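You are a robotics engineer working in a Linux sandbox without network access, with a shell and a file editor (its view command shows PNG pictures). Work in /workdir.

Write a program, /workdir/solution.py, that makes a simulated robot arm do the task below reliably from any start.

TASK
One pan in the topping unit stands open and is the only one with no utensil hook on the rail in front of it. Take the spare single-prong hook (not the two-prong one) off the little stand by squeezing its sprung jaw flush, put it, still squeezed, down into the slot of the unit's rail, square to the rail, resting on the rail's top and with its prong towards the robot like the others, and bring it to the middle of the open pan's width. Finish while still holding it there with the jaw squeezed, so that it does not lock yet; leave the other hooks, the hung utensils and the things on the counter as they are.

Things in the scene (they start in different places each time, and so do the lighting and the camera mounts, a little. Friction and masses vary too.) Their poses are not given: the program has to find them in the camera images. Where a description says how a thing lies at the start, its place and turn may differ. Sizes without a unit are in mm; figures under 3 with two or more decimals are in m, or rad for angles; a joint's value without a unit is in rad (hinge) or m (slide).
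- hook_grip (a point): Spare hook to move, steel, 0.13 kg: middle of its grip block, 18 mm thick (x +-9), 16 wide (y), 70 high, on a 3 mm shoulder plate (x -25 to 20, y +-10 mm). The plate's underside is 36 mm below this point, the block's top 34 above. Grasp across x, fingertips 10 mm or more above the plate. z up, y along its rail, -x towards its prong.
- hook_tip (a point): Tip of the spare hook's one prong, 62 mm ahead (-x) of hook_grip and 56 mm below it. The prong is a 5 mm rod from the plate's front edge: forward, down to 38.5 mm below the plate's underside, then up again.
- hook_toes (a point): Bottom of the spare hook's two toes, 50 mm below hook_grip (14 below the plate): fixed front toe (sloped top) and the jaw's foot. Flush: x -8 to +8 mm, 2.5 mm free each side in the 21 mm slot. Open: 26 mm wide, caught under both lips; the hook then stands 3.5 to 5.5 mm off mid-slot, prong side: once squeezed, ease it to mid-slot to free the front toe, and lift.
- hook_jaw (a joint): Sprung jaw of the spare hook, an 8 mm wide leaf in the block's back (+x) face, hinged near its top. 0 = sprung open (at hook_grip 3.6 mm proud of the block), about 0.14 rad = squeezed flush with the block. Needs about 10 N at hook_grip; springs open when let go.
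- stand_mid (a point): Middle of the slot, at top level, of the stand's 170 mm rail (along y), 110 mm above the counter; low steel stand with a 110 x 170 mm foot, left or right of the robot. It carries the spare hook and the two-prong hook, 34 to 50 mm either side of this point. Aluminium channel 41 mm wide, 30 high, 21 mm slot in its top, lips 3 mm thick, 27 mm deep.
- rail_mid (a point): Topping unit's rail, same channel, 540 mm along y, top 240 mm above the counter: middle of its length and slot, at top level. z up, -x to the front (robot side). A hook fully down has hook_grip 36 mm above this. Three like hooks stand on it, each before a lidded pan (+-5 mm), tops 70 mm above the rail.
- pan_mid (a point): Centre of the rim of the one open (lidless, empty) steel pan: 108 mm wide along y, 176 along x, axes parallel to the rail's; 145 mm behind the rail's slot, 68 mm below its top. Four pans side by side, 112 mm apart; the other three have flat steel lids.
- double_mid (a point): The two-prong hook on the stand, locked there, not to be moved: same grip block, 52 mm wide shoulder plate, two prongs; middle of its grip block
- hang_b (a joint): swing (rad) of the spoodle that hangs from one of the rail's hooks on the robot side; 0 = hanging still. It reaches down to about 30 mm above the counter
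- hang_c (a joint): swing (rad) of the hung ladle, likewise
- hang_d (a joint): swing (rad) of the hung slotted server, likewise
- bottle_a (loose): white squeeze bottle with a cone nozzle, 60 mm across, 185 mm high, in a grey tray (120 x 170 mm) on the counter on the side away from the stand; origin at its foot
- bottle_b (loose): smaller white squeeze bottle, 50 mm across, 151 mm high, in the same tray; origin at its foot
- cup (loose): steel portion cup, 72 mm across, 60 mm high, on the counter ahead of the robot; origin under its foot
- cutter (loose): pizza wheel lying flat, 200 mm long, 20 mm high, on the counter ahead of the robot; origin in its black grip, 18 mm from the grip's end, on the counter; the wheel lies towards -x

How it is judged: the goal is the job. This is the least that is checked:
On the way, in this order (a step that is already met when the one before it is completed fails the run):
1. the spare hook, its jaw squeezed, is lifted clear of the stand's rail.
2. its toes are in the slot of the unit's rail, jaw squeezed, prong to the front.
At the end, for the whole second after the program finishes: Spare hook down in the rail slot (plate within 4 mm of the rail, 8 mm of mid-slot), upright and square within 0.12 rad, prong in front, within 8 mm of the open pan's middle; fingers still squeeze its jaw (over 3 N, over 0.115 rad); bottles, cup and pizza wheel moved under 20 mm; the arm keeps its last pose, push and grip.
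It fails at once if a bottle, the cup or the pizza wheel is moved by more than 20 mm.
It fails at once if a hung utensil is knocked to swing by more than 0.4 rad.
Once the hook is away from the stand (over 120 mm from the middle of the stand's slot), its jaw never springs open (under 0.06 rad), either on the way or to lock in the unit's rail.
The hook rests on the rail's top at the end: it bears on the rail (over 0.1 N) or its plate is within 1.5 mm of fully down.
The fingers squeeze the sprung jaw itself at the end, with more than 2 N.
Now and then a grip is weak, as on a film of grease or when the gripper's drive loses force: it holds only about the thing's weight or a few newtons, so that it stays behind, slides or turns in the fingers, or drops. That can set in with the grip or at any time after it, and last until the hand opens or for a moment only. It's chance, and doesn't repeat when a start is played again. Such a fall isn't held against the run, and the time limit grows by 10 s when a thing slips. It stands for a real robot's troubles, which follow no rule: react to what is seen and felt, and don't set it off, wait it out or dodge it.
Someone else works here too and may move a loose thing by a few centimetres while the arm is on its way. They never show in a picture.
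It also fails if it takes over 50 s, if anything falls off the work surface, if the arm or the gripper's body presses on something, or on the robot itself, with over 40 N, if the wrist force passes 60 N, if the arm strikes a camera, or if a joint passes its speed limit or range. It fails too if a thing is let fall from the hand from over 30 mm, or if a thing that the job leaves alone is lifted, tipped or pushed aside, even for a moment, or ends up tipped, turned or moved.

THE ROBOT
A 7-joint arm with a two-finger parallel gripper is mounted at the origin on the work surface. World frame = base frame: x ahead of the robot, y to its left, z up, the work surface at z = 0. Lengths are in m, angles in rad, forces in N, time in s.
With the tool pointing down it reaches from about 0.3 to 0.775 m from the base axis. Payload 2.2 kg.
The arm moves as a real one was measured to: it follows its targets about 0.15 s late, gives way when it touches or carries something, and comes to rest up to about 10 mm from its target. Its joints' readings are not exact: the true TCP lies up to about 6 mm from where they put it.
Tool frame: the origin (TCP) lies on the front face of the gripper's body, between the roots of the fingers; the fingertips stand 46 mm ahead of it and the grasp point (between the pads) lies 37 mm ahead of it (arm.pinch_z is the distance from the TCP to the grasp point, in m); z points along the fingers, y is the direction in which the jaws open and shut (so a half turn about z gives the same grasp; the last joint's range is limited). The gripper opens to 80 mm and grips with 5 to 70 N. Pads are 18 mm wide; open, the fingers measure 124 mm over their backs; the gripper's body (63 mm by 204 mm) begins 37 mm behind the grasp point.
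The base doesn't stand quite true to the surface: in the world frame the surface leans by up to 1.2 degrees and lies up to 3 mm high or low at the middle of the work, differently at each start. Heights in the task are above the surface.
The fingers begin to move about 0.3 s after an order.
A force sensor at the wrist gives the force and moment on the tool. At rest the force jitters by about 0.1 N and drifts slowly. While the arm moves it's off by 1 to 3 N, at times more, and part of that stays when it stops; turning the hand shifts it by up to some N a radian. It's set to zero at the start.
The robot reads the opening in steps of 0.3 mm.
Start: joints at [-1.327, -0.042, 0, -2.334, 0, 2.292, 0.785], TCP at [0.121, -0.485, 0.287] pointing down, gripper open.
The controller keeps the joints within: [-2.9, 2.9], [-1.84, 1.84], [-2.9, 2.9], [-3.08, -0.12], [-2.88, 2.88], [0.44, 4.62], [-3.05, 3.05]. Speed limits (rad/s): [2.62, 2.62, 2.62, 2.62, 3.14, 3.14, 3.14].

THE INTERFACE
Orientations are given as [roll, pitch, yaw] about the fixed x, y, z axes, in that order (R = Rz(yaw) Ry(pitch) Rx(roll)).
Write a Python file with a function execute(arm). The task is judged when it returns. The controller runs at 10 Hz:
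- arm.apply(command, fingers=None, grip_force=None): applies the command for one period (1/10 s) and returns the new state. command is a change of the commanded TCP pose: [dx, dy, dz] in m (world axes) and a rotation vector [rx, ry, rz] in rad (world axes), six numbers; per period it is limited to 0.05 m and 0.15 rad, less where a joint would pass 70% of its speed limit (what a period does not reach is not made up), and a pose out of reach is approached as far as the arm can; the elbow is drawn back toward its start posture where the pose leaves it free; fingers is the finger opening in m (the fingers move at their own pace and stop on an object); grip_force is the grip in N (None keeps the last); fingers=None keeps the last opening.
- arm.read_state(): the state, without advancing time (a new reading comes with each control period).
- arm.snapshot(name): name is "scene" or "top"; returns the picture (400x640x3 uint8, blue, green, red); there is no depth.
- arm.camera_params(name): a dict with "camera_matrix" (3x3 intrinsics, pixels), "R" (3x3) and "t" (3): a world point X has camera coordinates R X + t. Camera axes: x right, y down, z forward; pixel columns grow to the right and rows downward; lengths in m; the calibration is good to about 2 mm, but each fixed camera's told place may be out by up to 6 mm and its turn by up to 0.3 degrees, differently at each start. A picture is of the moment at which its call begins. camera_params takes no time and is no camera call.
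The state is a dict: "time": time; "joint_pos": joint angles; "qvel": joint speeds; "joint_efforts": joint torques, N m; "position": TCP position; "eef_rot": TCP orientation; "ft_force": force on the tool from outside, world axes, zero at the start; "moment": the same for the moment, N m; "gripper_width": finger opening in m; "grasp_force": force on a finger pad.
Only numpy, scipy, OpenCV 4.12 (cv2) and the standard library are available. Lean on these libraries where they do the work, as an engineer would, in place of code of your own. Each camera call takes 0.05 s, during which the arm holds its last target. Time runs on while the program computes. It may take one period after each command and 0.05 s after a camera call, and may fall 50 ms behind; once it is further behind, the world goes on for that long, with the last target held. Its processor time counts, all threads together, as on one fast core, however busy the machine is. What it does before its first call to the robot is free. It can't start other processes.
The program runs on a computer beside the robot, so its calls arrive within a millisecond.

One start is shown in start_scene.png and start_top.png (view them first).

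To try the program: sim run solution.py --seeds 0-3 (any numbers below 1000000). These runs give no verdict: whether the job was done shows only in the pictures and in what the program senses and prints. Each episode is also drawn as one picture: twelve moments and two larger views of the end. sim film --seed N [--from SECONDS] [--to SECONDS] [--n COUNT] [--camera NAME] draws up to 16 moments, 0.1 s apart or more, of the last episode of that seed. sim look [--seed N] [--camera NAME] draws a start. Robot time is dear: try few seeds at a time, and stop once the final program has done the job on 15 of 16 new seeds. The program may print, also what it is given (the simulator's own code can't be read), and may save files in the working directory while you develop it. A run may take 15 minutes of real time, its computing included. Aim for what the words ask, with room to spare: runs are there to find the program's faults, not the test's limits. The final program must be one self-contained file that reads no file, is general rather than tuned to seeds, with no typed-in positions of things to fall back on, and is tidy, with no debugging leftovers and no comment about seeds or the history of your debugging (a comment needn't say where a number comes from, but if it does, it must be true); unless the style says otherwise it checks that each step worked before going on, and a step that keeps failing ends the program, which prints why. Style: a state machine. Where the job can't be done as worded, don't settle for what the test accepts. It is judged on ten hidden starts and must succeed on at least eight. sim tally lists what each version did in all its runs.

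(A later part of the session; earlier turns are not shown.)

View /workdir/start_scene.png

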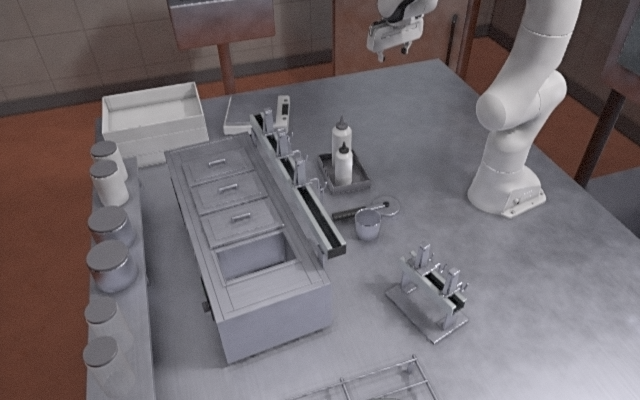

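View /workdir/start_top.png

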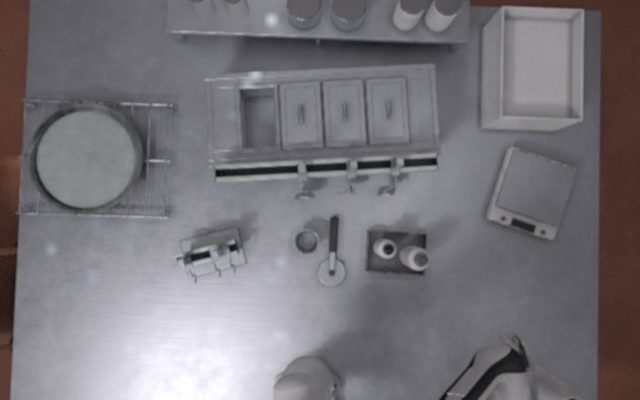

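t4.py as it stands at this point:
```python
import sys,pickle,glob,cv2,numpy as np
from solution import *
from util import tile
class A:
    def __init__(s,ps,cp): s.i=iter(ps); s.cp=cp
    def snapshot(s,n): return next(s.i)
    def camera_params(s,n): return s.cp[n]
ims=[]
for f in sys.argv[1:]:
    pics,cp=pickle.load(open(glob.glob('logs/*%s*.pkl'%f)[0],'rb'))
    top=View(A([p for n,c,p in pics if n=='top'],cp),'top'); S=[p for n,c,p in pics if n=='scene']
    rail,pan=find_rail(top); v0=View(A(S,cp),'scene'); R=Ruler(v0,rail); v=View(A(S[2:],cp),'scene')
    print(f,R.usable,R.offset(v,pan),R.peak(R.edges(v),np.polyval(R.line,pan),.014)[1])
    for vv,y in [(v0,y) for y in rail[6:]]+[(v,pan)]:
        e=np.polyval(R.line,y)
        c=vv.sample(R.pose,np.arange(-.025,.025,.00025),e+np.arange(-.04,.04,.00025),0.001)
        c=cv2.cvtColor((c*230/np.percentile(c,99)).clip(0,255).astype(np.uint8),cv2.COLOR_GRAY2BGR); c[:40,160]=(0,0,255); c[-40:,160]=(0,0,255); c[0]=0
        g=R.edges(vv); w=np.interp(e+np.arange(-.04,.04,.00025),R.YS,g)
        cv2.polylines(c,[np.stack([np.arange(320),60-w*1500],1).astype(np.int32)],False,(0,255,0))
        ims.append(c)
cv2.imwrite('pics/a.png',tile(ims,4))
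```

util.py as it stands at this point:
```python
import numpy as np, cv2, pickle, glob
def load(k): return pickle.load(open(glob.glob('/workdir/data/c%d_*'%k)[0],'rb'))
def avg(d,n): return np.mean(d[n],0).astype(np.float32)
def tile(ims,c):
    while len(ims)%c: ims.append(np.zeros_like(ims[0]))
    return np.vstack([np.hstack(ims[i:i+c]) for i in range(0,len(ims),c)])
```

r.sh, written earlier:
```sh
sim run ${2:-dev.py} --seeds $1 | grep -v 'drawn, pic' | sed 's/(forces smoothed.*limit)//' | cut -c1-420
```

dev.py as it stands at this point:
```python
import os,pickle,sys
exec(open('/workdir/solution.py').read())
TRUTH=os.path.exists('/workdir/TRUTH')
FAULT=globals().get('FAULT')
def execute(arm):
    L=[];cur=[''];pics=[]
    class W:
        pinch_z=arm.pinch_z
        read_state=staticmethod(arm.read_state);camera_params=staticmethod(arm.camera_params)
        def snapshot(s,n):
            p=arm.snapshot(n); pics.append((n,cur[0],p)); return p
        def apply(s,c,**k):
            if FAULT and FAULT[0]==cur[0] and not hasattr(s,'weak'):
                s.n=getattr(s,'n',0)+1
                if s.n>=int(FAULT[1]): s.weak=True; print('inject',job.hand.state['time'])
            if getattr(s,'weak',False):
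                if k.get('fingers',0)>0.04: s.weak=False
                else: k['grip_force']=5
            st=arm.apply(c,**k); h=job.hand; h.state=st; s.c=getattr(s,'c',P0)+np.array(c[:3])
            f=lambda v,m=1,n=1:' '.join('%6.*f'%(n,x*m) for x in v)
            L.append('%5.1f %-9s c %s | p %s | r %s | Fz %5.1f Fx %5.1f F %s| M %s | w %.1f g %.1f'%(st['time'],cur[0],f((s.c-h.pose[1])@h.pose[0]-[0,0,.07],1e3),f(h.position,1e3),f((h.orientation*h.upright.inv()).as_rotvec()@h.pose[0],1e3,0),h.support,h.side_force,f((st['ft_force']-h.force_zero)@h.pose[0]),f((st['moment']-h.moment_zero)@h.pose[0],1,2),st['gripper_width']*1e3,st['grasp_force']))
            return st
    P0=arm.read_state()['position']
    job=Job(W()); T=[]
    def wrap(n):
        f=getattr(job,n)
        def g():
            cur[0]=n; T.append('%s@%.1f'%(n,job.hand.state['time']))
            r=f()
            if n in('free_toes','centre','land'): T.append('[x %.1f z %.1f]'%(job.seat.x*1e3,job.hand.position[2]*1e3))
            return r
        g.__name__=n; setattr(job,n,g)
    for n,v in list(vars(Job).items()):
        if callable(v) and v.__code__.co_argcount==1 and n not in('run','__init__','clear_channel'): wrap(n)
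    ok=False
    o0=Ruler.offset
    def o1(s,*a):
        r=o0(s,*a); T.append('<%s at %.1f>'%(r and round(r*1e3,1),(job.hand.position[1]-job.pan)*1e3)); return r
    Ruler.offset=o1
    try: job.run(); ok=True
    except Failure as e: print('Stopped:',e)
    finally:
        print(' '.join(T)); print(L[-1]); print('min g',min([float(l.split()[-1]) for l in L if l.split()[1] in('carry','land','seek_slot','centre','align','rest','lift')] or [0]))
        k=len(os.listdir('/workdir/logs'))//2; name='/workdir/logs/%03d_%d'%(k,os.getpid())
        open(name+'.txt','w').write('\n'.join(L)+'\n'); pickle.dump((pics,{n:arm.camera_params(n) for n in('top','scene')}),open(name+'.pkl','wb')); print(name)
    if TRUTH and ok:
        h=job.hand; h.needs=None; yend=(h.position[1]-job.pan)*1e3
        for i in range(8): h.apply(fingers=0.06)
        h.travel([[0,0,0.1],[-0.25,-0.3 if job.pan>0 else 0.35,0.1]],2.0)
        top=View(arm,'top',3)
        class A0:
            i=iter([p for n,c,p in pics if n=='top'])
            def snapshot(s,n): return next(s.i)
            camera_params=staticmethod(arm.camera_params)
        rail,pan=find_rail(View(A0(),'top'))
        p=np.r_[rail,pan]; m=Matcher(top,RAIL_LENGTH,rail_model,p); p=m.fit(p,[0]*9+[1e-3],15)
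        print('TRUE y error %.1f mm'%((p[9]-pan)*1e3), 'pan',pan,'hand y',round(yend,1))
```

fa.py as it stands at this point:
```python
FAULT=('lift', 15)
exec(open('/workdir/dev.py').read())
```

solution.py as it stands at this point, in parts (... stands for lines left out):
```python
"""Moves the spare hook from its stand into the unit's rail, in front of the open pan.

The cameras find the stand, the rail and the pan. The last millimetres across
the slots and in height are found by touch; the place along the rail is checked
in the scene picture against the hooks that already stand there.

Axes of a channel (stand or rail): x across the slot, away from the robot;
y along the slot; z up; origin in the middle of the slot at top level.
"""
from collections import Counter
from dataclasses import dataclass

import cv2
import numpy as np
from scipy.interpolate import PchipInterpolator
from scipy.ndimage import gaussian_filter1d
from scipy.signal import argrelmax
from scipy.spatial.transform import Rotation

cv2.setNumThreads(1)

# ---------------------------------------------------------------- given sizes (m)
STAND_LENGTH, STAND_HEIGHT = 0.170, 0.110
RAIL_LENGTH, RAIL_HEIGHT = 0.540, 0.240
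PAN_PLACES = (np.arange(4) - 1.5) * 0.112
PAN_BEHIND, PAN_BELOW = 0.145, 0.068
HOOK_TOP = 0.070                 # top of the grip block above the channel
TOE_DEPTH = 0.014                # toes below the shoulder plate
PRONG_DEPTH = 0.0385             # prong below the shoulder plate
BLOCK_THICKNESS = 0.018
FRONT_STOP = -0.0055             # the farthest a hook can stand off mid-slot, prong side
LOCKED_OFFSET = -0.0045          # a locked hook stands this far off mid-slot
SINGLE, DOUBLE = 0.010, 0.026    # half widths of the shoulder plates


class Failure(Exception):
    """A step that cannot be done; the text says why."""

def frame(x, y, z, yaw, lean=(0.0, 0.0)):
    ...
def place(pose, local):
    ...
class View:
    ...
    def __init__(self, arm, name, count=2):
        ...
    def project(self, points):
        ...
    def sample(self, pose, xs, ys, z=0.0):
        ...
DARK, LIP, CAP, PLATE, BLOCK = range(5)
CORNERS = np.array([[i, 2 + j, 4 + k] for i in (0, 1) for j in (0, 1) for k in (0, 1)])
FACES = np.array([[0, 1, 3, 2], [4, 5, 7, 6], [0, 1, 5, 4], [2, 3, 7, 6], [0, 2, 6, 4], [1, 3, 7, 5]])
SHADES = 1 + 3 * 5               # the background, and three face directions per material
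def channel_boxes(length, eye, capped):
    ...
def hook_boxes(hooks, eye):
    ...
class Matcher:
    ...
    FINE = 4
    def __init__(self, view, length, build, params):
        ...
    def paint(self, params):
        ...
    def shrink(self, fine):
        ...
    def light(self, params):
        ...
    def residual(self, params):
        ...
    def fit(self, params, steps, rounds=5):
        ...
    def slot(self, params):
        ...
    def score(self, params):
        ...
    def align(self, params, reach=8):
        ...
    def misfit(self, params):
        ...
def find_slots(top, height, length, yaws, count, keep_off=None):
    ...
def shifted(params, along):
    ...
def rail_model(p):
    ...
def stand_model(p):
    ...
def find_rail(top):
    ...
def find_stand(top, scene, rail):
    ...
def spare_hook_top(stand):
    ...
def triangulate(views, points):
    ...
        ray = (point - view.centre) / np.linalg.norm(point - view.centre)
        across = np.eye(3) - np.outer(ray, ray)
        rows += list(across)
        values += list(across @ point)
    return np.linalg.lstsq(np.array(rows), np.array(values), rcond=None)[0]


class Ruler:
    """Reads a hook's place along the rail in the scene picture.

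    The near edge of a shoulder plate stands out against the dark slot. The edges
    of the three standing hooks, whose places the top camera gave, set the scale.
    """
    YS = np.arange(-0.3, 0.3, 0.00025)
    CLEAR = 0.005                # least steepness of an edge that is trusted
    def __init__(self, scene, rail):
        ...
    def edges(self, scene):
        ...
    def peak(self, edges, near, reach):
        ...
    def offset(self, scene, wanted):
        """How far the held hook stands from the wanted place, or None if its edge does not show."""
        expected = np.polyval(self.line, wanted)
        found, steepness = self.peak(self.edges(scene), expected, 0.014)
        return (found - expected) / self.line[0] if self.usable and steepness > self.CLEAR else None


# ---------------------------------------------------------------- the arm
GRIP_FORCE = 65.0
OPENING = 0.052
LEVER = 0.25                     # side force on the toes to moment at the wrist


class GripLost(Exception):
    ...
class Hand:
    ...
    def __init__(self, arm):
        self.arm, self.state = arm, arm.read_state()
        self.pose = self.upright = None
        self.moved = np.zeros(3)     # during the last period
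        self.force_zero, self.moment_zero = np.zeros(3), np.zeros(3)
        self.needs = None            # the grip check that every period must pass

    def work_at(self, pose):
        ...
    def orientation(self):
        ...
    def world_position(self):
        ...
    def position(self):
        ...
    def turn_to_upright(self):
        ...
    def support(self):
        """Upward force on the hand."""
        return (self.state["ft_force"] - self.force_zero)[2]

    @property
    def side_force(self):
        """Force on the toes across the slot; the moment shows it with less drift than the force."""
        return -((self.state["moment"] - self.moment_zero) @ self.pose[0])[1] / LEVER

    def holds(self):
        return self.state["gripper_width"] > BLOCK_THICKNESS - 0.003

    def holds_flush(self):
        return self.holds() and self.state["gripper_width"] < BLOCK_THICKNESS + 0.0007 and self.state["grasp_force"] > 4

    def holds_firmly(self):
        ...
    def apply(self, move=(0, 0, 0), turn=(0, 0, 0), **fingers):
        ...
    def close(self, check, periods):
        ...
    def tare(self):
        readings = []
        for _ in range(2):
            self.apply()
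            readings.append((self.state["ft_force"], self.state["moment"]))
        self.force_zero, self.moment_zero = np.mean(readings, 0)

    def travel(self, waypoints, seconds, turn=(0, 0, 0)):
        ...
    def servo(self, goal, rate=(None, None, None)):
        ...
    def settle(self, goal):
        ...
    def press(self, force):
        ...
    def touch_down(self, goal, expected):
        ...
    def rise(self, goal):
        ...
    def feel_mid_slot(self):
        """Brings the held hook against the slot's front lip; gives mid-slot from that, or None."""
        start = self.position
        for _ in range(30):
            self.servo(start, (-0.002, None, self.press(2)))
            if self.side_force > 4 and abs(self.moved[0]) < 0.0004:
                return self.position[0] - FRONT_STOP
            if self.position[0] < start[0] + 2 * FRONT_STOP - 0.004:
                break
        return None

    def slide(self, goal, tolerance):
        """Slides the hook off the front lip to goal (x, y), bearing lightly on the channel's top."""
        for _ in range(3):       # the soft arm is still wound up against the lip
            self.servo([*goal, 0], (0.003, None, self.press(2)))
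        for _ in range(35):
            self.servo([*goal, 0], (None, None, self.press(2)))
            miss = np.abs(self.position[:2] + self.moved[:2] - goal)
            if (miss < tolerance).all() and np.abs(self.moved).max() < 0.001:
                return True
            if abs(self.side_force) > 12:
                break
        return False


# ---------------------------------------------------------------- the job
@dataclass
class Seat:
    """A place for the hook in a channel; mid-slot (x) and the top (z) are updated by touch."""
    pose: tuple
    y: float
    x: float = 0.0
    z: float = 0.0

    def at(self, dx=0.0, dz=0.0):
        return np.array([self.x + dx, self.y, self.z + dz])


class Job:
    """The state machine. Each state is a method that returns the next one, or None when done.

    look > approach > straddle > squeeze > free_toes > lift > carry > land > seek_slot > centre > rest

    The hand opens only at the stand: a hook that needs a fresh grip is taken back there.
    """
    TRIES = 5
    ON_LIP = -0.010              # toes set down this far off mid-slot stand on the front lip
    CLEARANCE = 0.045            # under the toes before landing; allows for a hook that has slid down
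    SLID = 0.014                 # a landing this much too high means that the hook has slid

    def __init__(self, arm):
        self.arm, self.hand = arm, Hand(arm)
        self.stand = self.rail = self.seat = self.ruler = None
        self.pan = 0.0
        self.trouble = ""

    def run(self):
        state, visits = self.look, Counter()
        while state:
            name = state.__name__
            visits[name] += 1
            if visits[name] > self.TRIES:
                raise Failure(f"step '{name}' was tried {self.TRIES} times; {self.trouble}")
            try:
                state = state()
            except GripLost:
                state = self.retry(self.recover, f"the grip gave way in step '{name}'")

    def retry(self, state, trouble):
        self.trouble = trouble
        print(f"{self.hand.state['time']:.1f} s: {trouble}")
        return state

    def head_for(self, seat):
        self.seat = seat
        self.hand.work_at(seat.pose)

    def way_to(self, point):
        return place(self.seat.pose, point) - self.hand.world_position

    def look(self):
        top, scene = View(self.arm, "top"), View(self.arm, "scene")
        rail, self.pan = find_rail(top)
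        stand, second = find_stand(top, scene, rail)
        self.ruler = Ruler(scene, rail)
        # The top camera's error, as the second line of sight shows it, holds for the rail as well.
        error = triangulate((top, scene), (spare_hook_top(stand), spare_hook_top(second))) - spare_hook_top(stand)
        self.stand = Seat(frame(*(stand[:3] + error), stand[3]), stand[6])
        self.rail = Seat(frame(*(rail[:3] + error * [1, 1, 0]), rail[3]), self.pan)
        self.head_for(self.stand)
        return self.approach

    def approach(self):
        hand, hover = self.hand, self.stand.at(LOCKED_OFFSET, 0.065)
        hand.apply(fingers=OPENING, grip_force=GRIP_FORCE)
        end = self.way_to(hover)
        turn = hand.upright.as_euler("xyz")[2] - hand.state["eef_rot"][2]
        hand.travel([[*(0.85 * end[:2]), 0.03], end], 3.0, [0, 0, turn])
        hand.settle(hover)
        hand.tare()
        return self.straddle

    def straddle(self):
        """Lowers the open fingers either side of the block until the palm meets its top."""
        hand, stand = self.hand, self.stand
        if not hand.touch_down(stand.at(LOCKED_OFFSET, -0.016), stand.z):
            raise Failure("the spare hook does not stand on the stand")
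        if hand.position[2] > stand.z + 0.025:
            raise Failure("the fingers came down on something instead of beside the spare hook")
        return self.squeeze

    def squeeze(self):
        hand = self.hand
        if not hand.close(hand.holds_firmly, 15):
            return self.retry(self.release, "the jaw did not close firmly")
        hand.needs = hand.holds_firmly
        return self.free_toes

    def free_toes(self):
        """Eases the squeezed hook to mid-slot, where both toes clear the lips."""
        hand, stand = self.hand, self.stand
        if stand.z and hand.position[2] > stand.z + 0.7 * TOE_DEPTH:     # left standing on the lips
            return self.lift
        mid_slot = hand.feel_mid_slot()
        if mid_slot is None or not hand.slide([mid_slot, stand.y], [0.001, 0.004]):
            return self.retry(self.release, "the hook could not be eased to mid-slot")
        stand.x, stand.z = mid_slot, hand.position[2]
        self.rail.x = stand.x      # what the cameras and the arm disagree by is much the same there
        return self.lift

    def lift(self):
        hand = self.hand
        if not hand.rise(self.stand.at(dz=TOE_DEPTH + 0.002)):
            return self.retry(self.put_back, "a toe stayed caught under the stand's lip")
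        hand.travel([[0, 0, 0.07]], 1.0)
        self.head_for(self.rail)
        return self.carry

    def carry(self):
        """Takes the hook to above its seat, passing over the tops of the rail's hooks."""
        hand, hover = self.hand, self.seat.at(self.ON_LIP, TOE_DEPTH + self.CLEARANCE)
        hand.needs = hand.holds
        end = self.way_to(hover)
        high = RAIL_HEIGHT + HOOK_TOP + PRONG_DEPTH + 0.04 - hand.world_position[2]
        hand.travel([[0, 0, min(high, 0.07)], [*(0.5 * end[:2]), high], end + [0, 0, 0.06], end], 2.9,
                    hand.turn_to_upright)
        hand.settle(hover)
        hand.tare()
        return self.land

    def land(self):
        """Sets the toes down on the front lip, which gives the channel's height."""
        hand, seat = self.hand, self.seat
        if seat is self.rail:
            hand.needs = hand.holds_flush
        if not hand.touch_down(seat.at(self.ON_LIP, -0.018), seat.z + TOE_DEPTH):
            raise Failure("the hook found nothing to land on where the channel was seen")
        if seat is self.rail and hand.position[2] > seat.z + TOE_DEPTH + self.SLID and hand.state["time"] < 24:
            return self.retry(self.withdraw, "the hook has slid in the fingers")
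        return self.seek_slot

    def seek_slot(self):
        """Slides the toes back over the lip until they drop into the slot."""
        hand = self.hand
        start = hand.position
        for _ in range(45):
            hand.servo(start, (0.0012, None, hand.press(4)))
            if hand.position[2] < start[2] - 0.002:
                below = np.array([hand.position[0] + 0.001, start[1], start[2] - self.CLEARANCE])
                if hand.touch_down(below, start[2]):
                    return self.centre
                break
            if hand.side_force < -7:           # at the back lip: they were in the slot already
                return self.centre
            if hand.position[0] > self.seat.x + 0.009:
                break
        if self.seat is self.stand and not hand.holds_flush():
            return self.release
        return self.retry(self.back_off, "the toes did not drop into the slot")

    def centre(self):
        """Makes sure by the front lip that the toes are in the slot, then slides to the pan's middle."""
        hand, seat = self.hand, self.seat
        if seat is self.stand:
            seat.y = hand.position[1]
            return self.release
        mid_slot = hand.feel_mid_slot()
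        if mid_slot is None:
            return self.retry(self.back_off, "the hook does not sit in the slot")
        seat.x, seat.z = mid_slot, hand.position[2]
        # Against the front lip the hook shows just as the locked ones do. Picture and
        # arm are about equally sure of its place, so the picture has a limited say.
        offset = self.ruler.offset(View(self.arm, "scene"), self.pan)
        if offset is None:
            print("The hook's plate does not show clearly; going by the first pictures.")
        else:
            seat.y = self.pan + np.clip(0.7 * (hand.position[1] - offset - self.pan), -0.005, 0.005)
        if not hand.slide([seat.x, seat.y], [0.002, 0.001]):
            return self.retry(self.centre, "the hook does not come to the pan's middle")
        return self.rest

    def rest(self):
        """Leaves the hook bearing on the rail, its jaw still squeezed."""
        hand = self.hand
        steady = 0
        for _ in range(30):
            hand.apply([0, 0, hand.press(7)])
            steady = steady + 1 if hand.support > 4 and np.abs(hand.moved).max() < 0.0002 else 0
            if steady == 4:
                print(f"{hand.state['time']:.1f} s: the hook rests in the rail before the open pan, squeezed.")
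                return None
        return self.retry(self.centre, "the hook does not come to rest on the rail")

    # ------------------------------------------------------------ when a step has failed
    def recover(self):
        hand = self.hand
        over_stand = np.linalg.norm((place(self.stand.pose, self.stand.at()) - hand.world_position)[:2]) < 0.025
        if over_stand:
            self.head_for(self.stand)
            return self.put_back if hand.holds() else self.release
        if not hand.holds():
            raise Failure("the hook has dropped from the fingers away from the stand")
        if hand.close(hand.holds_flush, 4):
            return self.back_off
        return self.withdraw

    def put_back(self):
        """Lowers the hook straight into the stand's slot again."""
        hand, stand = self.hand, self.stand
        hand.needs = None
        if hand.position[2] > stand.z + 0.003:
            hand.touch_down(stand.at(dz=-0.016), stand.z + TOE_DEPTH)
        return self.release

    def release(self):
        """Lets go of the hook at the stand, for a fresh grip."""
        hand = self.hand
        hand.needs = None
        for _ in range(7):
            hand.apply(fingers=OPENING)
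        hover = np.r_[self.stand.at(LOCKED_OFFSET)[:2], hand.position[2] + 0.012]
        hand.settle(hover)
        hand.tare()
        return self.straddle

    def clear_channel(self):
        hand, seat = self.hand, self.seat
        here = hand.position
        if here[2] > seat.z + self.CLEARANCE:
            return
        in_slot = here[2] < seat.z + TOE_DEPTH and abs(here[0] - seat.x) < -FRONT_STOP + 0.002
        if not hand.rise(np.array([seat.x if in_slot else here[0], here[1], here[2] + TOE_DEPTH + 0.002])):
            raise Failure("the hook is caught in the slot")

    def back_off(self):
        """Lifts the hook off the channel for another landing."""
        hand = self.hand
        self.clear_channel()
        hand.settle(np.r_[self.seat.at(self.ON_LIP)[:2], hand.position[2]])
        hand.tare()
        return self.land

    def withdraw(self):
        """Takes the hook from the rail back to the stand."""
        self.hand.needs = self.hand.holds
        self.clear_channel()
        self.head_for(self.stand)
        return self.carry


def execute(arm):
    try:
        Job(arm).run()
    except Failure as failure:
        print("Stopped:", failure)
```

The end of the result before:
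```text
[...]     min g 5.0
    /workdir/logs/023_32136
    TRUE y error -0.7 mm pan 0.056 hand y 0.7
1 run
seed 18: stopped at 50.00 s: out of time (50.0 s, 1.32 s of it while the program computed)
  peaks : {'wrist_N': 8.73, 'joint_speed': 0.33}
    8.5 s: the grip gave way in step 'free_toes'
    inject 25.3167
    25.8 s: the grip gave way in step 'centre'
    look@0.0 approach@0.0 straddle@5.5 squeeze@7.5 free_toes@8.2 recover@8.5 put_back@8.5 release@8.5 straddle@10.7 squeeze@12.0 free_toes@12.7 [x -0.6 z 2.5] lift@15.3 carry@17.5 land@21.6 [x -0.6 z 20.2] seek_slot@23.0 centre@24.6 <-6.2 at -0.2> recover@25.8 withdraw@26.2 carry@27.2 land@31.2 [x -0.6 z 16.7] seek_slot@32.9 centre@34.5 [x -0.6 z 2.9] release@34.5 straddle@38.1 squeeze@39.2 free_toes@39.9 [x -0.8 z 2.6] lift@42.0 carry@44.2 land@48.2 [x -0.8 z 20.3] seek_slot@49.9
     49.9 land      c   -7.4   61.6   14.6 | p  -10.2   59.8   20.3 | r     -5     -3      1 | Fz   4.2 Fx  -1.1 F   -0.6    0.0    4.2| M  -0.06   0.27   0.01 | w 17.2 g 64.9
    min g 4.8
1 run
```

```bash
cd /workdir; python3 t4.py 31036 32136 21668; python3 - <<'E'
import pickle,glob,cv2,numpy as np
from util import tile
o=[]
for f,(x,y) in (('31036',(265,130)),('32136',(315,215))):
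    p,cp=pickle.load(open(glob.glob('logs/*%s*.pkl'%f)[0],'rb')); S=[q for n,c,q in p if n=='scene']
    o.append(cv2.resize(np.mean(S[2:4],0)[y-45:y+45,x-50:x+50]*1.5,None,fx=7,fy=7,interpolation=cv2.INTER_CUBIC).clip(0,255).astype(np.uint8))
cv2.imwrite('pics/b.png',tile(o,2))
E
```

View /workdir/pics/a.png

View /workdir/pics/b.png

```text
31036 True -0.009261009312544456 0.018169671
32136 True -0.0005897720954626291 0.023389937
21668 True 0.00757661092419141 0.030150212
```

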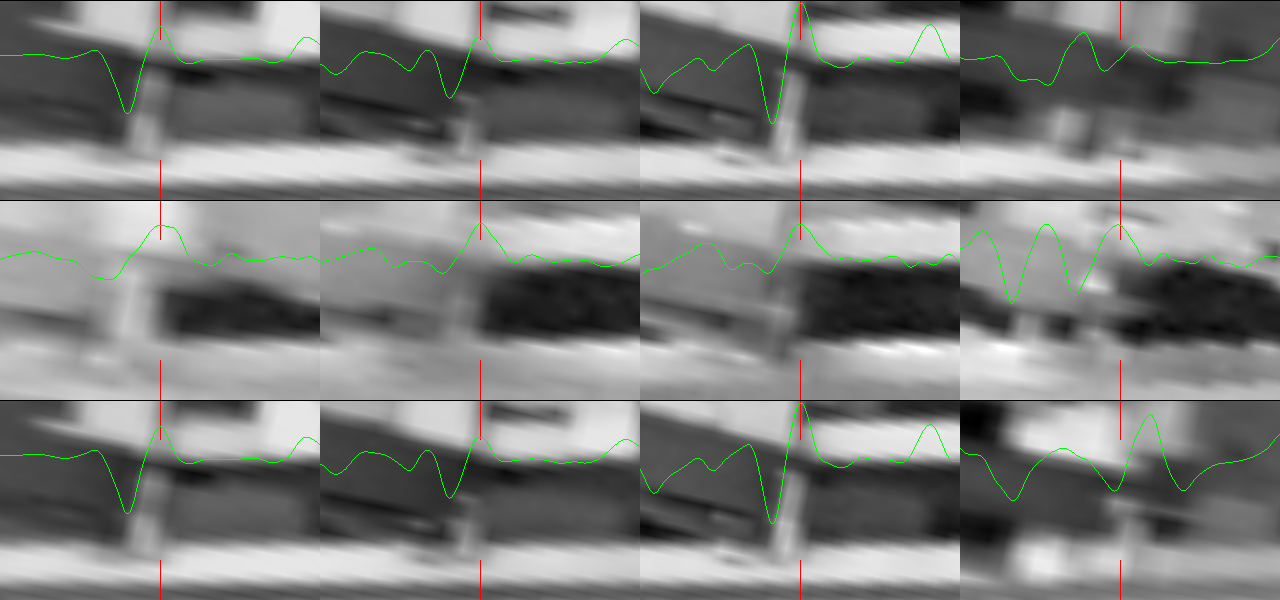

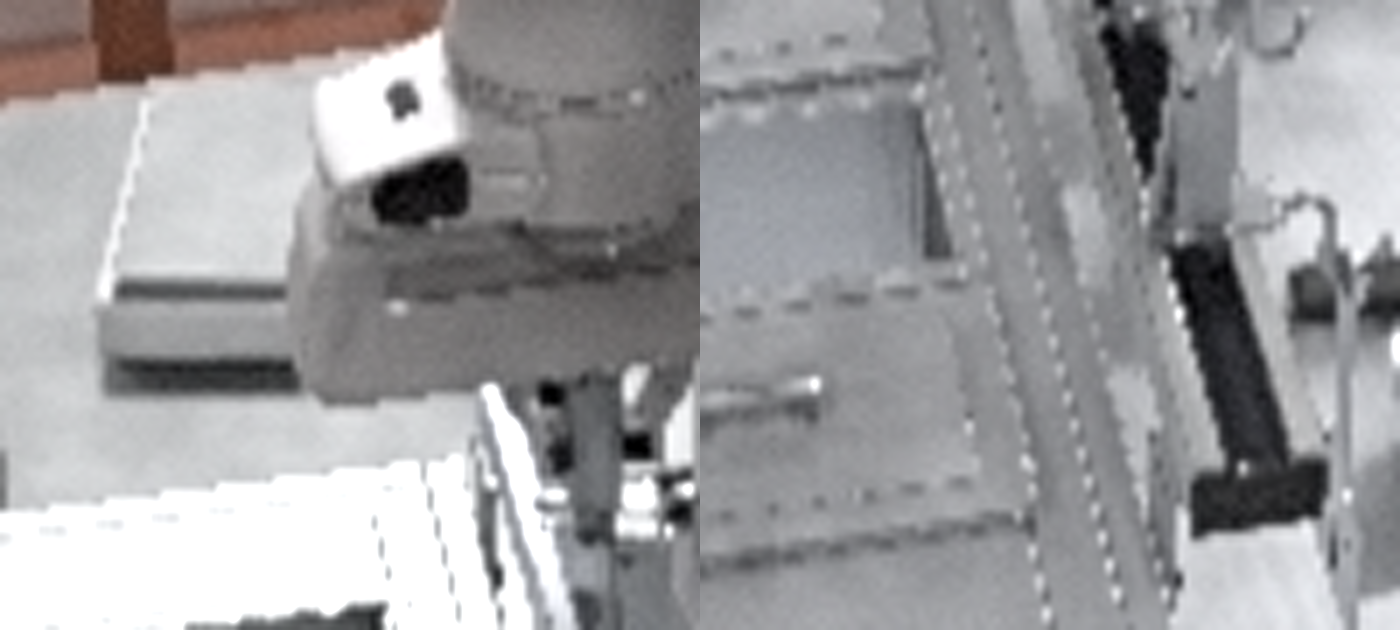

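```bash
cd /workdir; python3 - <<'E'
s=open('solution.py').read()
def R(a,b):
    global s
    assert s.count(a)==1,a
    s=s.replace(a,b)
def cut(a,b,new=''):
    global s
    i=s.index(a); j=s.index(b,i); s=s[:i]+new+s[j:]
cut("class Ruler","# ---------------------------------------------------------------- the arm")
R("from scipy.ndimage import gaussian_filter1d\nfrom scipy.signal import argrelmax\n","")
R('''the slots and in height are found by touch; the place along the rail is checked
in the scene picture against the hooks that already stand there.''','''the slots and in height are found by touch.''')
R("BLOCK_THICKNESS = 0.018\n","BLOCK_THICKNESS = 0.018\nHOOK_WEIGHT = 0.13 * 9.81        # N\n")
R("self.force_zero, self.moment_zero = np.zeros(3), np.zeros(3)","self.support_zero, self.side_zero = 0.0, 0.0")
cut('''        """Upward force on the hand."""''',"    def holds(self)",'''        """Upward force on the hand, or on the hook in it."""
        return self.state["ft_force"][2] + HOOK_WEIGHT * (self.holds() and self.state["grasp_force"] > 1) - self.support_zero

    @property
    def side_force(self):
        """Force on the toes across the slot; the moment shows it with less drift than the force."""
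        return -(self.state["moment"] @ self.pose[0])[1] / LEVER - self.side_zero

''')
R('''        return self.state["ft_force"][2] + HOOK_WEIGHT * (self.holds() and self.state["grasp_force"] > 1) - self.support_zero''','''        return self.state["ft_force"][2] + HOOK_WEIGHT * self.holds() - self.support_zero''')
R('''return self.state["gripper_width"] > BLOCK_THICKNESS - 0.003''','''return abs(self.state["gripper_width"] - BLOCK_THICKNESS - 0.002) < 0.005''')
R('''            readings.append((self.state["ft_force"], self.state["moment"]))
        self.force_zero, self.moment_zero = np.mean(readings, 0)''','''            readings.append((self.support + self.support_zero, self.side_force + self.side_zero))
        self.support_zero, self.side_zero = np.mean(readings, 0)''')
R('''                return self.position[0] - FRONT_STOP
''','''                mid_slot = self.position[0] - FRONT_STOP
                for _ in range(3):             # unwinds the soft arm
                    self.servo(start, (0.003, None, self.press(2)))
                return mid_slot
''')
R('''off the front lip to goal (x, y), bearing lightly on the channel's top."""
        for _ in range(3):       # the soft arm is still wound up against the lip
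            self.servo([*goal, 0], (0.003, None, self.press(2)))
''','''to goal (x, y), bearing lightly on the channel's top. False if it sticks."""
''')
s=s[:s.index("# ---------------------------------------------------------------- the job")]+'''# ---------------------------------------------------------------- the job
@dataclass
class Seat:
    """A place for the hook in a channel. Once felt, x is mid-slot and z the top as the arm reads them."""
    pose: tuple
    y: float
    x: float = 0.0
    z: float = 0.0
    felt: bool = False

    def at(self, dx=0.0, dz=0.0):
        return np.array([self.x + dx, self.y, self.z + dz])

    def over_lip(self, dz):
        """Where the toes are sure to be over the front lip."""
        return self.at(-0.006 if self.felt else -0.010, dz)


class Job:
    """The state machine. Each state is a method that returns the next one, or None when done.

    look > approach > straddle > squeeze > free_toes > lift > carry > land > seek_slot > centre > rest

    The hand opens only at the stand: a hook that needs a fresh grip is taken back there.
    """
    TRIES = 5
    CLEARANCE = 0.045            # under the toes before landing; allows for a hook that has slid down
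    SLID = 0.014                 # a landing this much too high means that the hook has slid
    LAST_RETURN = 25.0           # s; after this there is no time to take a hook that has only slid back

    def __init__(self, arm):
        self.arm, self.hand = arm, Hand(arm)
        self.stand = self.rail = self.seat = None
        self.pan = 0.0           # the open pan's middle along the rail
        self.trouble = ""

    def run(self):
        state, visits = self.look, Counter()
        while state:
            name = state.__name__
            visits[name] += 1
            if visits[name] > self.TRIES:
                raise Failure(f"step '{name}' was tried {self.TRIES} times; {self.trouble}")
            try:
                state = state()
            except GripLost:
                state = self.retry(self.recover, f"the grip gave way in step '{name}'")

    def retry(self, state, trouble):
        self.trouble = trouble
        print(f"{self.hand.state['time']:.1f} s: {trouble}")
        return state

    def head_for(self, seat):
        self.seat = seat
        self.hand.work_at(seat.pose)

    def way_to(self, point):
        return place(self.seat.pose, point) - self.hand.world_position

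    def look(self):
        top, scene = View(self.arm, "top"), View(self.arm, "scene")
        rail, self.pan = find_rail(top)
        stand, second = find_stand(top, scene, rail)
        seen = spare_hook_top(stand)
        error = triangulate((top, scene), (seen, spare_hook_top(second))) - seen
        self.stand = Seat(frame(*(stand[:3] + error), stand[3]), stand[6])
        # The part of the error that is not due to height is the top camera's, and holds for the rail too.
        ray = seen - top.centre
        self.rail = Seat(frame(*(rail[:3] + error - ray * error[2] / ray[2]), rail[3]), self.pan)
        self.head_for(self.stand)
        return self.approach

    def approach(self):
        hand, hover = self.hand, self.stand.at(LOCKED_OFFSET, 0.065)
        hand.apply(fingers=OPENING, grip_force=GRIP_FORCE)
        end = self.way_to(hover)
        turn = hand.upright.as_euler("xyz")[2] - hand.state["eef_rot"][2]
        hand.travel([[*(0.85 * end[:2]), 0.03], end], 3.0, [0, 0, turn])
        hand.settle(hover)
        hand.tare()
        return self.straddle

    def straddle(self):
        """Lowers the open fingers either side of the block until the palm meets its top."""
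        hand, stand = self.hand, self.stand
        if not hand.touch_down(stand.at(LOCKED_OFFSET, -0.016), stand.z):
            raise Failure("the spare hook does not stand on the stand")
        if hand.position[2] > stand.z + 0.025:
            raise Failure("the fingers came down on something instead of beside the spare hook")
        return self.squeeze

    def squeeze(self):
        hand = self.hand
        if not hand.close(hand.holds_firmly, 15):
            return self.retry(self.release, "the jaw did not close firmly")
        hand.needs = hand.holds_firmly
        self.rail.y = self.pan + hand.position[1] - self.stand.y     # the hook may sit off the pads' middle
        return self.free_toes

    def free_toes(self):
        """Eases the squeezed hook to mid-slot, where both toes clear the lips."""
        hand, stand = self.hand, self.stand
        if stand.felt and hand.position[2] > stand.z + 0.7 * TOE_DEPTH:      # it was left standing on the lips
            return self.lift
        if not stand.felt:
            mid_slot = hand.feel_mid_slot()
            if mid_slot is None:
                return self.retry(self.release, "the stand's front lip was not felt")
            stand.x, stand.z, stand.felt = mid_slot, hand.position[2], True
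            if not self.rail.felt:
                self.rail.x = stand.x          # cameras and arm disagree by much the same there
        if not hand.slide(stand.at()[:2], [0.001, 0.004]):
            stand.felt = False
            return self.retry(self.release, "the hook could not be eased to mid-slot")
        return self.lift

    def lift(self):
        hand = self.hand
        if not hand.rise(self.stand.at(dz=TOE_DEPTH + 0.002)):
            self.stand.felt = False
            return self.retry(self.put_back, "a toe stayed caught under the stand's lip")
        hand.travel([[0, 0, 0.07]], 0.9)
        self.head_for(self.rail)
        return self.carry

    def carry(self):
        """Takes the hook to above its seat, passing over the tops of the rail's hooks."""
        hand, hover = self.hand, self.seat.over_lip(TOE_DEPTH + self.CLEARANCE)
        hand.needs = hand.holds
        end = self.way_to(hover)
        high = RAIL_HEIGHT + HOOK_TOP + PRONG_DEPTH + 0.04 - hand.world_position[2]
        hand.travel([[0, 0, min(high, 0.07)], [*(0.5 * end[:2]), high], end + [0, 0, 0.06], end], 2.9,
                    hand.turn_to_upright)
        hand.settle(hover)
        hand.tare()
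        return self.land

    def land(self):
        """Sets the toes down on the front lip, which gives the channel's height."""
        hand, seat = self.hand, self.seat
        if seat is self.rail:
            hand.needs = hand.holds_flush
        if not hand.touch_down(seat.over_lip(-0.018), seat.z + TOE_DEPTH):
            raise Failure("the hook found nothing to land on where the channel was seen")
        slid = hand.position[2] > seat.z + TOE_DEPTH + self.SLID
        if slid and seat is self.rail and hand.state["time"] < self.LAST_RETURN:
            return self.retry(self.withdraw, "the hook has slid in the fingers")
        return self.seek_slot

    def seek_slot(self):
        """Slides the toes back over the lip until they drop into the slot."""
        hand = self.hand
        seated = self.centre if self.seat is self.rail else self.release
        start = hand.position
        for _ in range(45):
            hand.servo(start, (0.0012, None, hand.press(4)))
            if hand.position[2] < start[2] - 0.002:
                below = np.array([hand.position[0] + 0.001, start[1], start[2] - self.CLEARANCE])
                if hand.touch_down(below, start[2]):
                    return seated
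                break
            if hand.side_force < -7:           # at the back lip: they were in the slot already
                return seated
            if hand.position[0] > self.seat.x + 0.009:
                break
        if self.seat is self.stand and not hand.holds_flush():     # the toes are too wide to go in
            return self.release
        return self.retry(self.back_off, "the toes did not drop into the slot")

    def centre(self):
        """Makes sure by the front lip that the toes are in the slot, then slides to the pan's middle."""
        hand, rail = self.hand, self.rail
        mid_slot = hand.feel_mid_slot()
        if mid_slot is None:
            return self.retry(self.back_off, "the hook does not sit in the slot")
        rail.x, rail.z, rail.felt = mid_slot, hand.position[2], True
        if not hand.slide(rail.at()[:2], [0.002, 0.001]):
            return self.retry(self.centre, "the hook does not come to the pan's middle")
        return self.rest

    def rest(self):
        """Leaves the hook bearing on the rail, its jaw still squeezed."""
        hand = self.hand
        steady = 0
        for _ in range(30):
            hand.apply([0, 0, hand.press(7)])
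            steady = steady + 1 if hand.support > 4 and np.abs(hand.moved).max() < 0.0002 else 0
            if steady == 3:
                break
        if steady < 3 or abs(hand.position[1] - self.rail.y) > 0.002 or np.linalg.norm(hand.turn_to_upright) > 0.04:
            return self.retry(self.centre, "the hook does not come to rest square and in its place")
        print(f"{hand.state['time']:.1f} s: the hook rests in the rail before the open pan, squeezed.")
        return None

    # ------------------------------------------------------------ when a step has failed
    def recover(self):
        hand = self.hand
        if np.linalg.norm((place(self.stand.pose, self.stand.at()) - hand.world_position)[:2]) < 0.025:
            self.head_for(self.stand)
            return self.put_back if hand.holds() else self.release
        if not hand.holds():
            raise Failure("the hook has dropped from the fingers away from the stand")
        return self.back_off if hand.close(hand.holds_flush, 4) else self.withdraw

    def put_back(self):
        """Lowers the hook straight into the stand's slot again."""
        hand, stand = self.hand, self.stand
        hand.needs = None
        if hand.support > 1.5 or hand.position[2] < stand.z + 0.002:
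            return self.release
        if not hand.touch_down(stand.at(dz=-0.016), stand.z + TOE_DEPTH):
            raise Failure("the hook found nothing to land on at the stand")
        if stand.felt and hand.position[2] > stand.z + 0.7 * TOE_DEPTH:
            return self.back_off
        return self.release

    def release(self):
        """Lets go of the hook at the stand, for a fresh grip."""
        hand, stand = self.hand, self.stand
        hand.needs = None
        if hand.holds():
            stand.y = hand.position[1] - (self.rail.y - self.pan)
        for _ in range(15):
            hand.apply([0, 0, max(hand.press(2), 0)], fingers=OPENING)
            if hand.state["gripper_width"] > OPENING - 0.003:
                break
        else:
            raise Failure("the fingers do not open")
        if hand.position[2] > stand.z + 0.03:                      # the hook stayed behind
            hand.settle(stand.at(LOCKED_OFFSET, 0.065))
        return self.straddle

    def back_off(self):
        """Lifts the hook off the channel for another landing."""
        hand = self.hand
        self.clear_channel()
        hand.settle(self.seat.over_lip(hand.position[2] - self.seat.z))
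        hand.tare()
        return self.land

    def withdraw(self):
        """Takes the hook from the rail back to the stand."""
        self.hand.needs = self.hand.holds
        self.clear_channel()
        self.head_for(self.stand)
        return self.carry

    def clear_channel(self):
        hand, seat = self.hand, self.seat
        x, y, z = hand.position
        if z > seat.z + self.CLEARANCE:
            return
        if z < seat.z + 0.7 * TOE_DEPTH and abs(x - seat.x) < 0.002 - FRONT_STOP:
            x = seat.x
            hand.slide([x, y], [0.0015, 0.004])
        if not hand.rise(np.array([x, y, z + TOE_DEPTH + 0.002])):
            raise Failure("the hook is caught in the slot")


def execute(arm):
    try:
        Job(arm).run()
    except Failure as failure:
        print("Stopped:", failure)
'''
open('solution.py','w').write(s)
d=open('dev.py').read()
i=d.index("    o0=Ruler"); j=d.index("    try: job.run")
d=d[:i]+d[j:]
d=d.replace("(st['ft_force']-h.force_zero)","st['ft_force']").replace("(st['moment']-h.moment_zero)","st['moment']")
d=d.replace("            return r\n        g.__name__","            if n=='squeeze': T.append('[held %.1f]'%((job.rail.y-job.pan)*1e3))\n            return r\n        g.__name__")
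d=d.replace("            r=f()\n","""            if n=='lift' and FAULT and FAULT[0] in('slid','stay') and not hasattr(job,'ff'):
                job.ff=1; h=job.hand; nd=h.needs; h.needs=None
                for i in range(6): h.apply(fingers=0.035)
                h.settle(job.stand.at(-0.0045,FAULT[1])); h.close(h.holds_firmly,10); h.needs=nd
                if FAULT[0]=='slid':
                    for i in range(15): h.servo(job.stand.at(0,FAULT[1]))
                    h.rise(job.stand.at(0,FAULT[1]+0.012))
            r=f()
""")
open('dev.py','w').write(d)
for n,f in (('fd',('slid',0.016)),('fe',('stay',0.06))):
    open(n+'.py','w').write("FAULT=%r\nexec(open('/workdir/dev.py').read())\n"%(f,))
E
sh r.sh 19 fa.py; sh r.sh 20 fc.py; sh r.sh 22 fd.py; sh r.sh 23 fe.py
```

```text
seed 19: ran (33.23 s, 1.58 s of it while the program computed)
  peaks : {'wrist_N': 9.62, 'joint_speed': 0.4}
    inject 11.5833
    11.7 s: the grip gave way in step 'lift'
    28.6 s: the hook rests in the rail before the open pan, squeezed.
    look@0.0 approach@0.0 straddle@5.5 squeeze@7.5 [held 0.2] free_toes@8.2 [x 0.9 z 2.9] lift@10.2 recover@11.7 put_back@11.7 release@13.9 straddle@14.6 squeeze@14.8 [held 1.5] free_toes@15.5 [x 0.9 z 2.1] lift@16.8 carry@18.6 land@22.6 [x 0.9 z 16.8] seek_slot@24.1 centre@25.7 [x 0.6 z 3.3] rest@28.1
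     28.6 rest      c    4.9 -167.5   -2.1 | p    2.2 -166.3    3.0 | r      2     -8     -0 | Fz   5.9 Fx  -1.4 F   -1.9   -1.7    4.2| M   0.02   0.36  -0.00 | w 17.2 g 64.8
    min g 5.0
    /workdir/logs/024_1670
    TRUE y error 4.3 mm pan -0.168 hand y 1.7
1 run
seed 20: ran (46.58 s, 1.73 s of it while the program computed)
  peaks : {'wrist_N': 8.81, 'joint_speed': 0.4}
    inject 19.4083
    19.8 s: the grip gave way in step 'centre'
    41.9 s: the hook rests in the rail before the open pan, squeezed.
    look@0.0 approach@0.0 straddle@5.6 squeeze@7.7 [held 1.3] free_toes@8.4 [x 3.3 z 0.1] lift@9.7 carry@11.7 land@15.7 [x 3.3 z 16.8] seek_slot@17.2 centre@18.7 recover@19.8 withdraw@20.2 carry@21.2 land@25.2 [x 3.3 z 15.2] seek_slot@26.8 release@28.1 straddle@28.8 squeeze@29.1 [held 4.0] free_toes@29.8 [x 3.3 z -0.3] lift@30.0 carry@32.1 land@36.1 [x 3.3 z 16.8] seek_slot@37.6 centre@39.1 [x 1.9 z 3.1] rest@41.4
     41.9 rest      c    6.0   61.0   -2.4 | p    3.1   60.5    2.8 | r      5     -4     -1 | Fz   5.9 Fx  -1.5 F   -0.1  -10.7    4.2| M  -0.16   0.38  -0.21 | w 17.5 g 64.8
    min g 4.9
    /workdir/logs/025_2560
    TRUE y error 9.2 mm pan 0.056 hand y 4.5
1 run
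seed 22: ran (48.57 s, 1.72 s of it while the program computed)
  peaks : {'wrist_N': 8.92, 'joint_speed': 0.41}
    20.6 s: the hook has slid in the fingers
    43.9 s: the hook rests in the rail before the open pan, squeezed.
    look@0.0 approach@0.0 straddle@5.6 squeeze@7.7 [held 0.3] free_toes@8.4 [x 6.9 z 1.4] lift@9.8 carry@15.7 land@19.8 [x 6.9 z 34.2] withdraw@20.6 carry@22.0 land@26.0 [x 6.9 z 19.0] seek_slot@27.5 release@29.2 straddle@29.9 squeeze@31.1 [held 0.7] free_toes@31.8 [x 6.9 z 1.2] lift@32.4 carry@34.4 land@38.5 [x 6.9 z 16.7] seek_slot@40.0 centre@41.3 [x 5.7 z 3.0] rest@43.4
     43.9 rest      c    7.6 -169.1   -2.4 | p    5.8 -167.3    2.8 | r     -2     -6     -0 | Fz   5.8 Fx  -1.2 F    1.9    2.0    4.8| M   0.07   0.29  -0.13 | w 17.5 g 65.0
    min g 0.0
    /workdir/logs/026_3265
    TRUE y error 5.2 mm pan -0.168 hand y 0.7
1 run
seed 23: ran (35.72 s, 1.67 s of it while the program computed)
  peaks : {'wrist_N': 7.4, 'joint_speed': 0.37}
    14.3 s: the grip gave way in step 'lift'
    31.0 s: the hook rests in the rail before the open pan, squeezed.
    look@0.0 approach@0.0 straddle@5.4 squeeze@7.2 [held -0.9] free_toes@7.9 [x 1.7 z 7.6] lift@10.1 recover@14.3 release@14.3 straddle@15.5 squeeze@17.8 [held -1.2] free_toes@18.5 [x 1.7 z 7.2] lift@19.1 carry@21.1 land@25.0 [x 1.7 z 20.0] seek_slot@26.4 centre@27.9 [x 1.6 z 6.3] rest@30.5
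     31.0 rest      c    4.8   56.1    0.9 | p    3.0   54.6    6.1 | r     -3     -5     -0 | Fz   6.1 Fx  -1.0 F  -11.8   -1.9    4.6| M  -0.06   0.22   0.08 | w 17.5 g 65.0
    min g 0.0
    /workdir/logs/027_4184
    TRUE y error -1.3 mm pan 0.056 hand y -1.4
1 run
```

```bash
cd /workdir; python3 - <<'E'
s=open('solution.py').read()
def R(a,b):
    global s
    assert s.count(a)==1,a
    s=s.replace(a,b)
R('''        self.rail.y = self.pan + hand.position[1] - self.stand.y     # the hook may sit off the pads' middle
''','')
R('''        if not hand.touch_down(stand.at(LOCKED_OFFSET, -0.016), stand.z):''','''        from_above = hand.position[2] > stand.z + 0.03
        if not hand.touch_down(stand.at(LOCKED_OFFSET, -0.016), stand.z):''')
R('''beside the spare hook")
''','''beside the spare hook")
        if from_above:           # the hand's miss goes to the rail with it; from here on the palm drags the hook
            self.rail.y += hand.position[1] - stand.y
''')
R("stand.y = hand.position[1] - (self.rail.y - self.pan)","stand.y = hand.position[1]")
R('''        hand = self.hand
        if not hand.rise(self.stand''','''        hand = self.hand
        self.stand.y = hand.position[1]
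        if not hand.rise(self.stand''')
R("        self.pan = 0.0           # the open pan's middle along the rail\n","")
R("rail, self.pan = find","rail, pan = find"); R("rail[3]), self.pan)","rail[3]), pan)")
open('solution.py','w').write(s)
d=open('dev.py').read()
d=d.replace("            r=f()\n","            r=f()\n            if n=='look': job.pan=job.rail.y\n")
open('dev.py','w').write(d)
open('fg.py','w').write("exec(open('/workdir/dev.py').read().replace(\"open('/workdir/solution.py').read()\",\"open('/workdir/solution.py').read().replace('end + [0, 0, 0.06]','end + [0, -0.025, 0.06]')\"))\n")
E
sh r.sh 19-20 fg.py; sh r.sh 7 fg.py; sh r.sh 20 fc.py
```

```text
seed 19: ran (27.47 s, 1.82 s of it while the program computed)
  peaks : {'wrist_N': 9.06, 'joint_speed': 0.4}
    22.7 s: the hook rests in the rail before the open pan, squeezed.
    look@0.0 approach@0.0 straddle@5.6 squeeze@7.6 [held 0.1] free_toes@8.3 [x 0.9 z 2.5] lift@10.4 carry@12.4 land@16.4 [x 0.9 z 16.7] seek_slot@18.0 centre@19.6 [x 0.7 z 3.0] rest@22.2
     22.7 rest      c    4.1 -169.0   -2.5 | p    1.9 -167.9    2.9 | r      0     -5      0 | Fz   5.7 Fx  -1.2 F   -1.9   -1.5    4.1| M  -0.02   0.31  -0.01 | w 17.2 g 65.0
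    min g 65.0
    /workdir/logs/029_5120
    TRUE y error 3.1 mm pan -0.168 hand y 0.1
seed 20: ran (26.07 s, 1.82 s of it while the program computed)
  peaks : {'wrist_N': 8.7, 'joint_speed': 0.4}
    21.4 s: the hook rests in the rail before the open pan, squeezed.
    look@0.0 approach@0.0 straddle@5.7 squeeze@7.8 [held 0.8] free_toes@8.5 [x 3.3 z 0.1] lift@9.8 carry@11.8 land@15.8 [x 3.3 z 16.8] seek_slot@17.3 centre@18.7 [x 2.0 z 3.1] rest@20.9
     21.4 rest      c    6.2   58.3   -2.8 | p    3.5   57.4    2.9 | r      5     -7     -4 | Fz   5.8 Fx  -1.3 F   -0.3  -10.6    4.5| M  -0.19   0.33  -0.21 | w 17.2 g 64.9
    min g 64.9
    /workdir/logs/028_5121
    TRUE y error 6.4 mm pan 0.056 hand y 1.4
2 run
seed 7: ran (28.14 s, 1.99 s of it while the program computed)
  peaks : {'wrist_N': 7.21, 'joint_speed': 0.36}
    8.6 s: the grip gave way in step 'free_toes'
    23.3 s: the hook rests in the rail before the open pan, squeezed.
    look@0.0 approach@0.0 straddle@5.7 squeeze@7.6 [held 1.1] free_toes@8.3 recover@8.6 put_back@8.6 release@8.6 straddle@9.3 squeeze@9.5 [held 1.1] free_toes@10.2 [x 4.6 z 5.4] lift@11.5 carry@13.6 land@17.8 [x 4.6 z 17.5] seek_slot@19.2 centre@20.6 [x 3.6 z 3.9] rest@22.8
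     23.3 rest      c    7.4 -168.1   -1.5 | p    4.6 -167.1    3.6 | r     -0     -4     -1 | Fz   5.8 Fx  -1.2 F   -5.4   -1.9    4.4| M  -0.05   0.44   0.06 | w 17.5 g 64.4
    min g 64.4
    /workdir/logs/030_6705
    TRUE y error 5.0 mm pan -0.168 hand y 0.9
1 run
seed 20: ran (46.68 s, 1.73 s of it while the program computed)
  peaks : {'wrist_N': 8.54, 'joint_speed': 0.4}
    inject 19.3083
    19.8 s: the grip gave way in step 'centre'
    42.0 s: the hook rests in the rail before the open pan, squeezed.
    look@0.0 approach@0.0 straddle@5.6 squeeze@7.7 [held 0.8] free_toes@8.4 [x 3.3 z 0.1] lift@9.7 carry@11.6 land@15.6 [x 3.3 z 16.8] seek_slot@17.1 centre@18.6 recover@19.8 withdraw@20.2 carry@21.3 land@25.3 [x 3.3 z 14.3] seek_slot@26.9 release@28.2 straddle@28.9 squeeze@29.1 [held 0.8] free_toes@29.8 [x 3.3 z -0.2] lift@30.2 carry@32.3 land@36.3 [x 3.3 z 16.9] seek_slot@37.8 centre@39.2 [x 1.9 z 3.2] rest@41.5
     42.0 rest      c    6.2   57.9   -2.5 | p    3.3   57.4    3.0 | r      5     -6     -1 | Fz   5.9 Fx  -1.3 F    0.2  -10.7    4.5| M  -0.20   0.33  -0.20 | w 17.2 g 64.8
    min g 4.8
    /workdir/logs/031_7411
    TRUE y error 6.6 mm pan 0.056 hand y 1.4
1 run
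```

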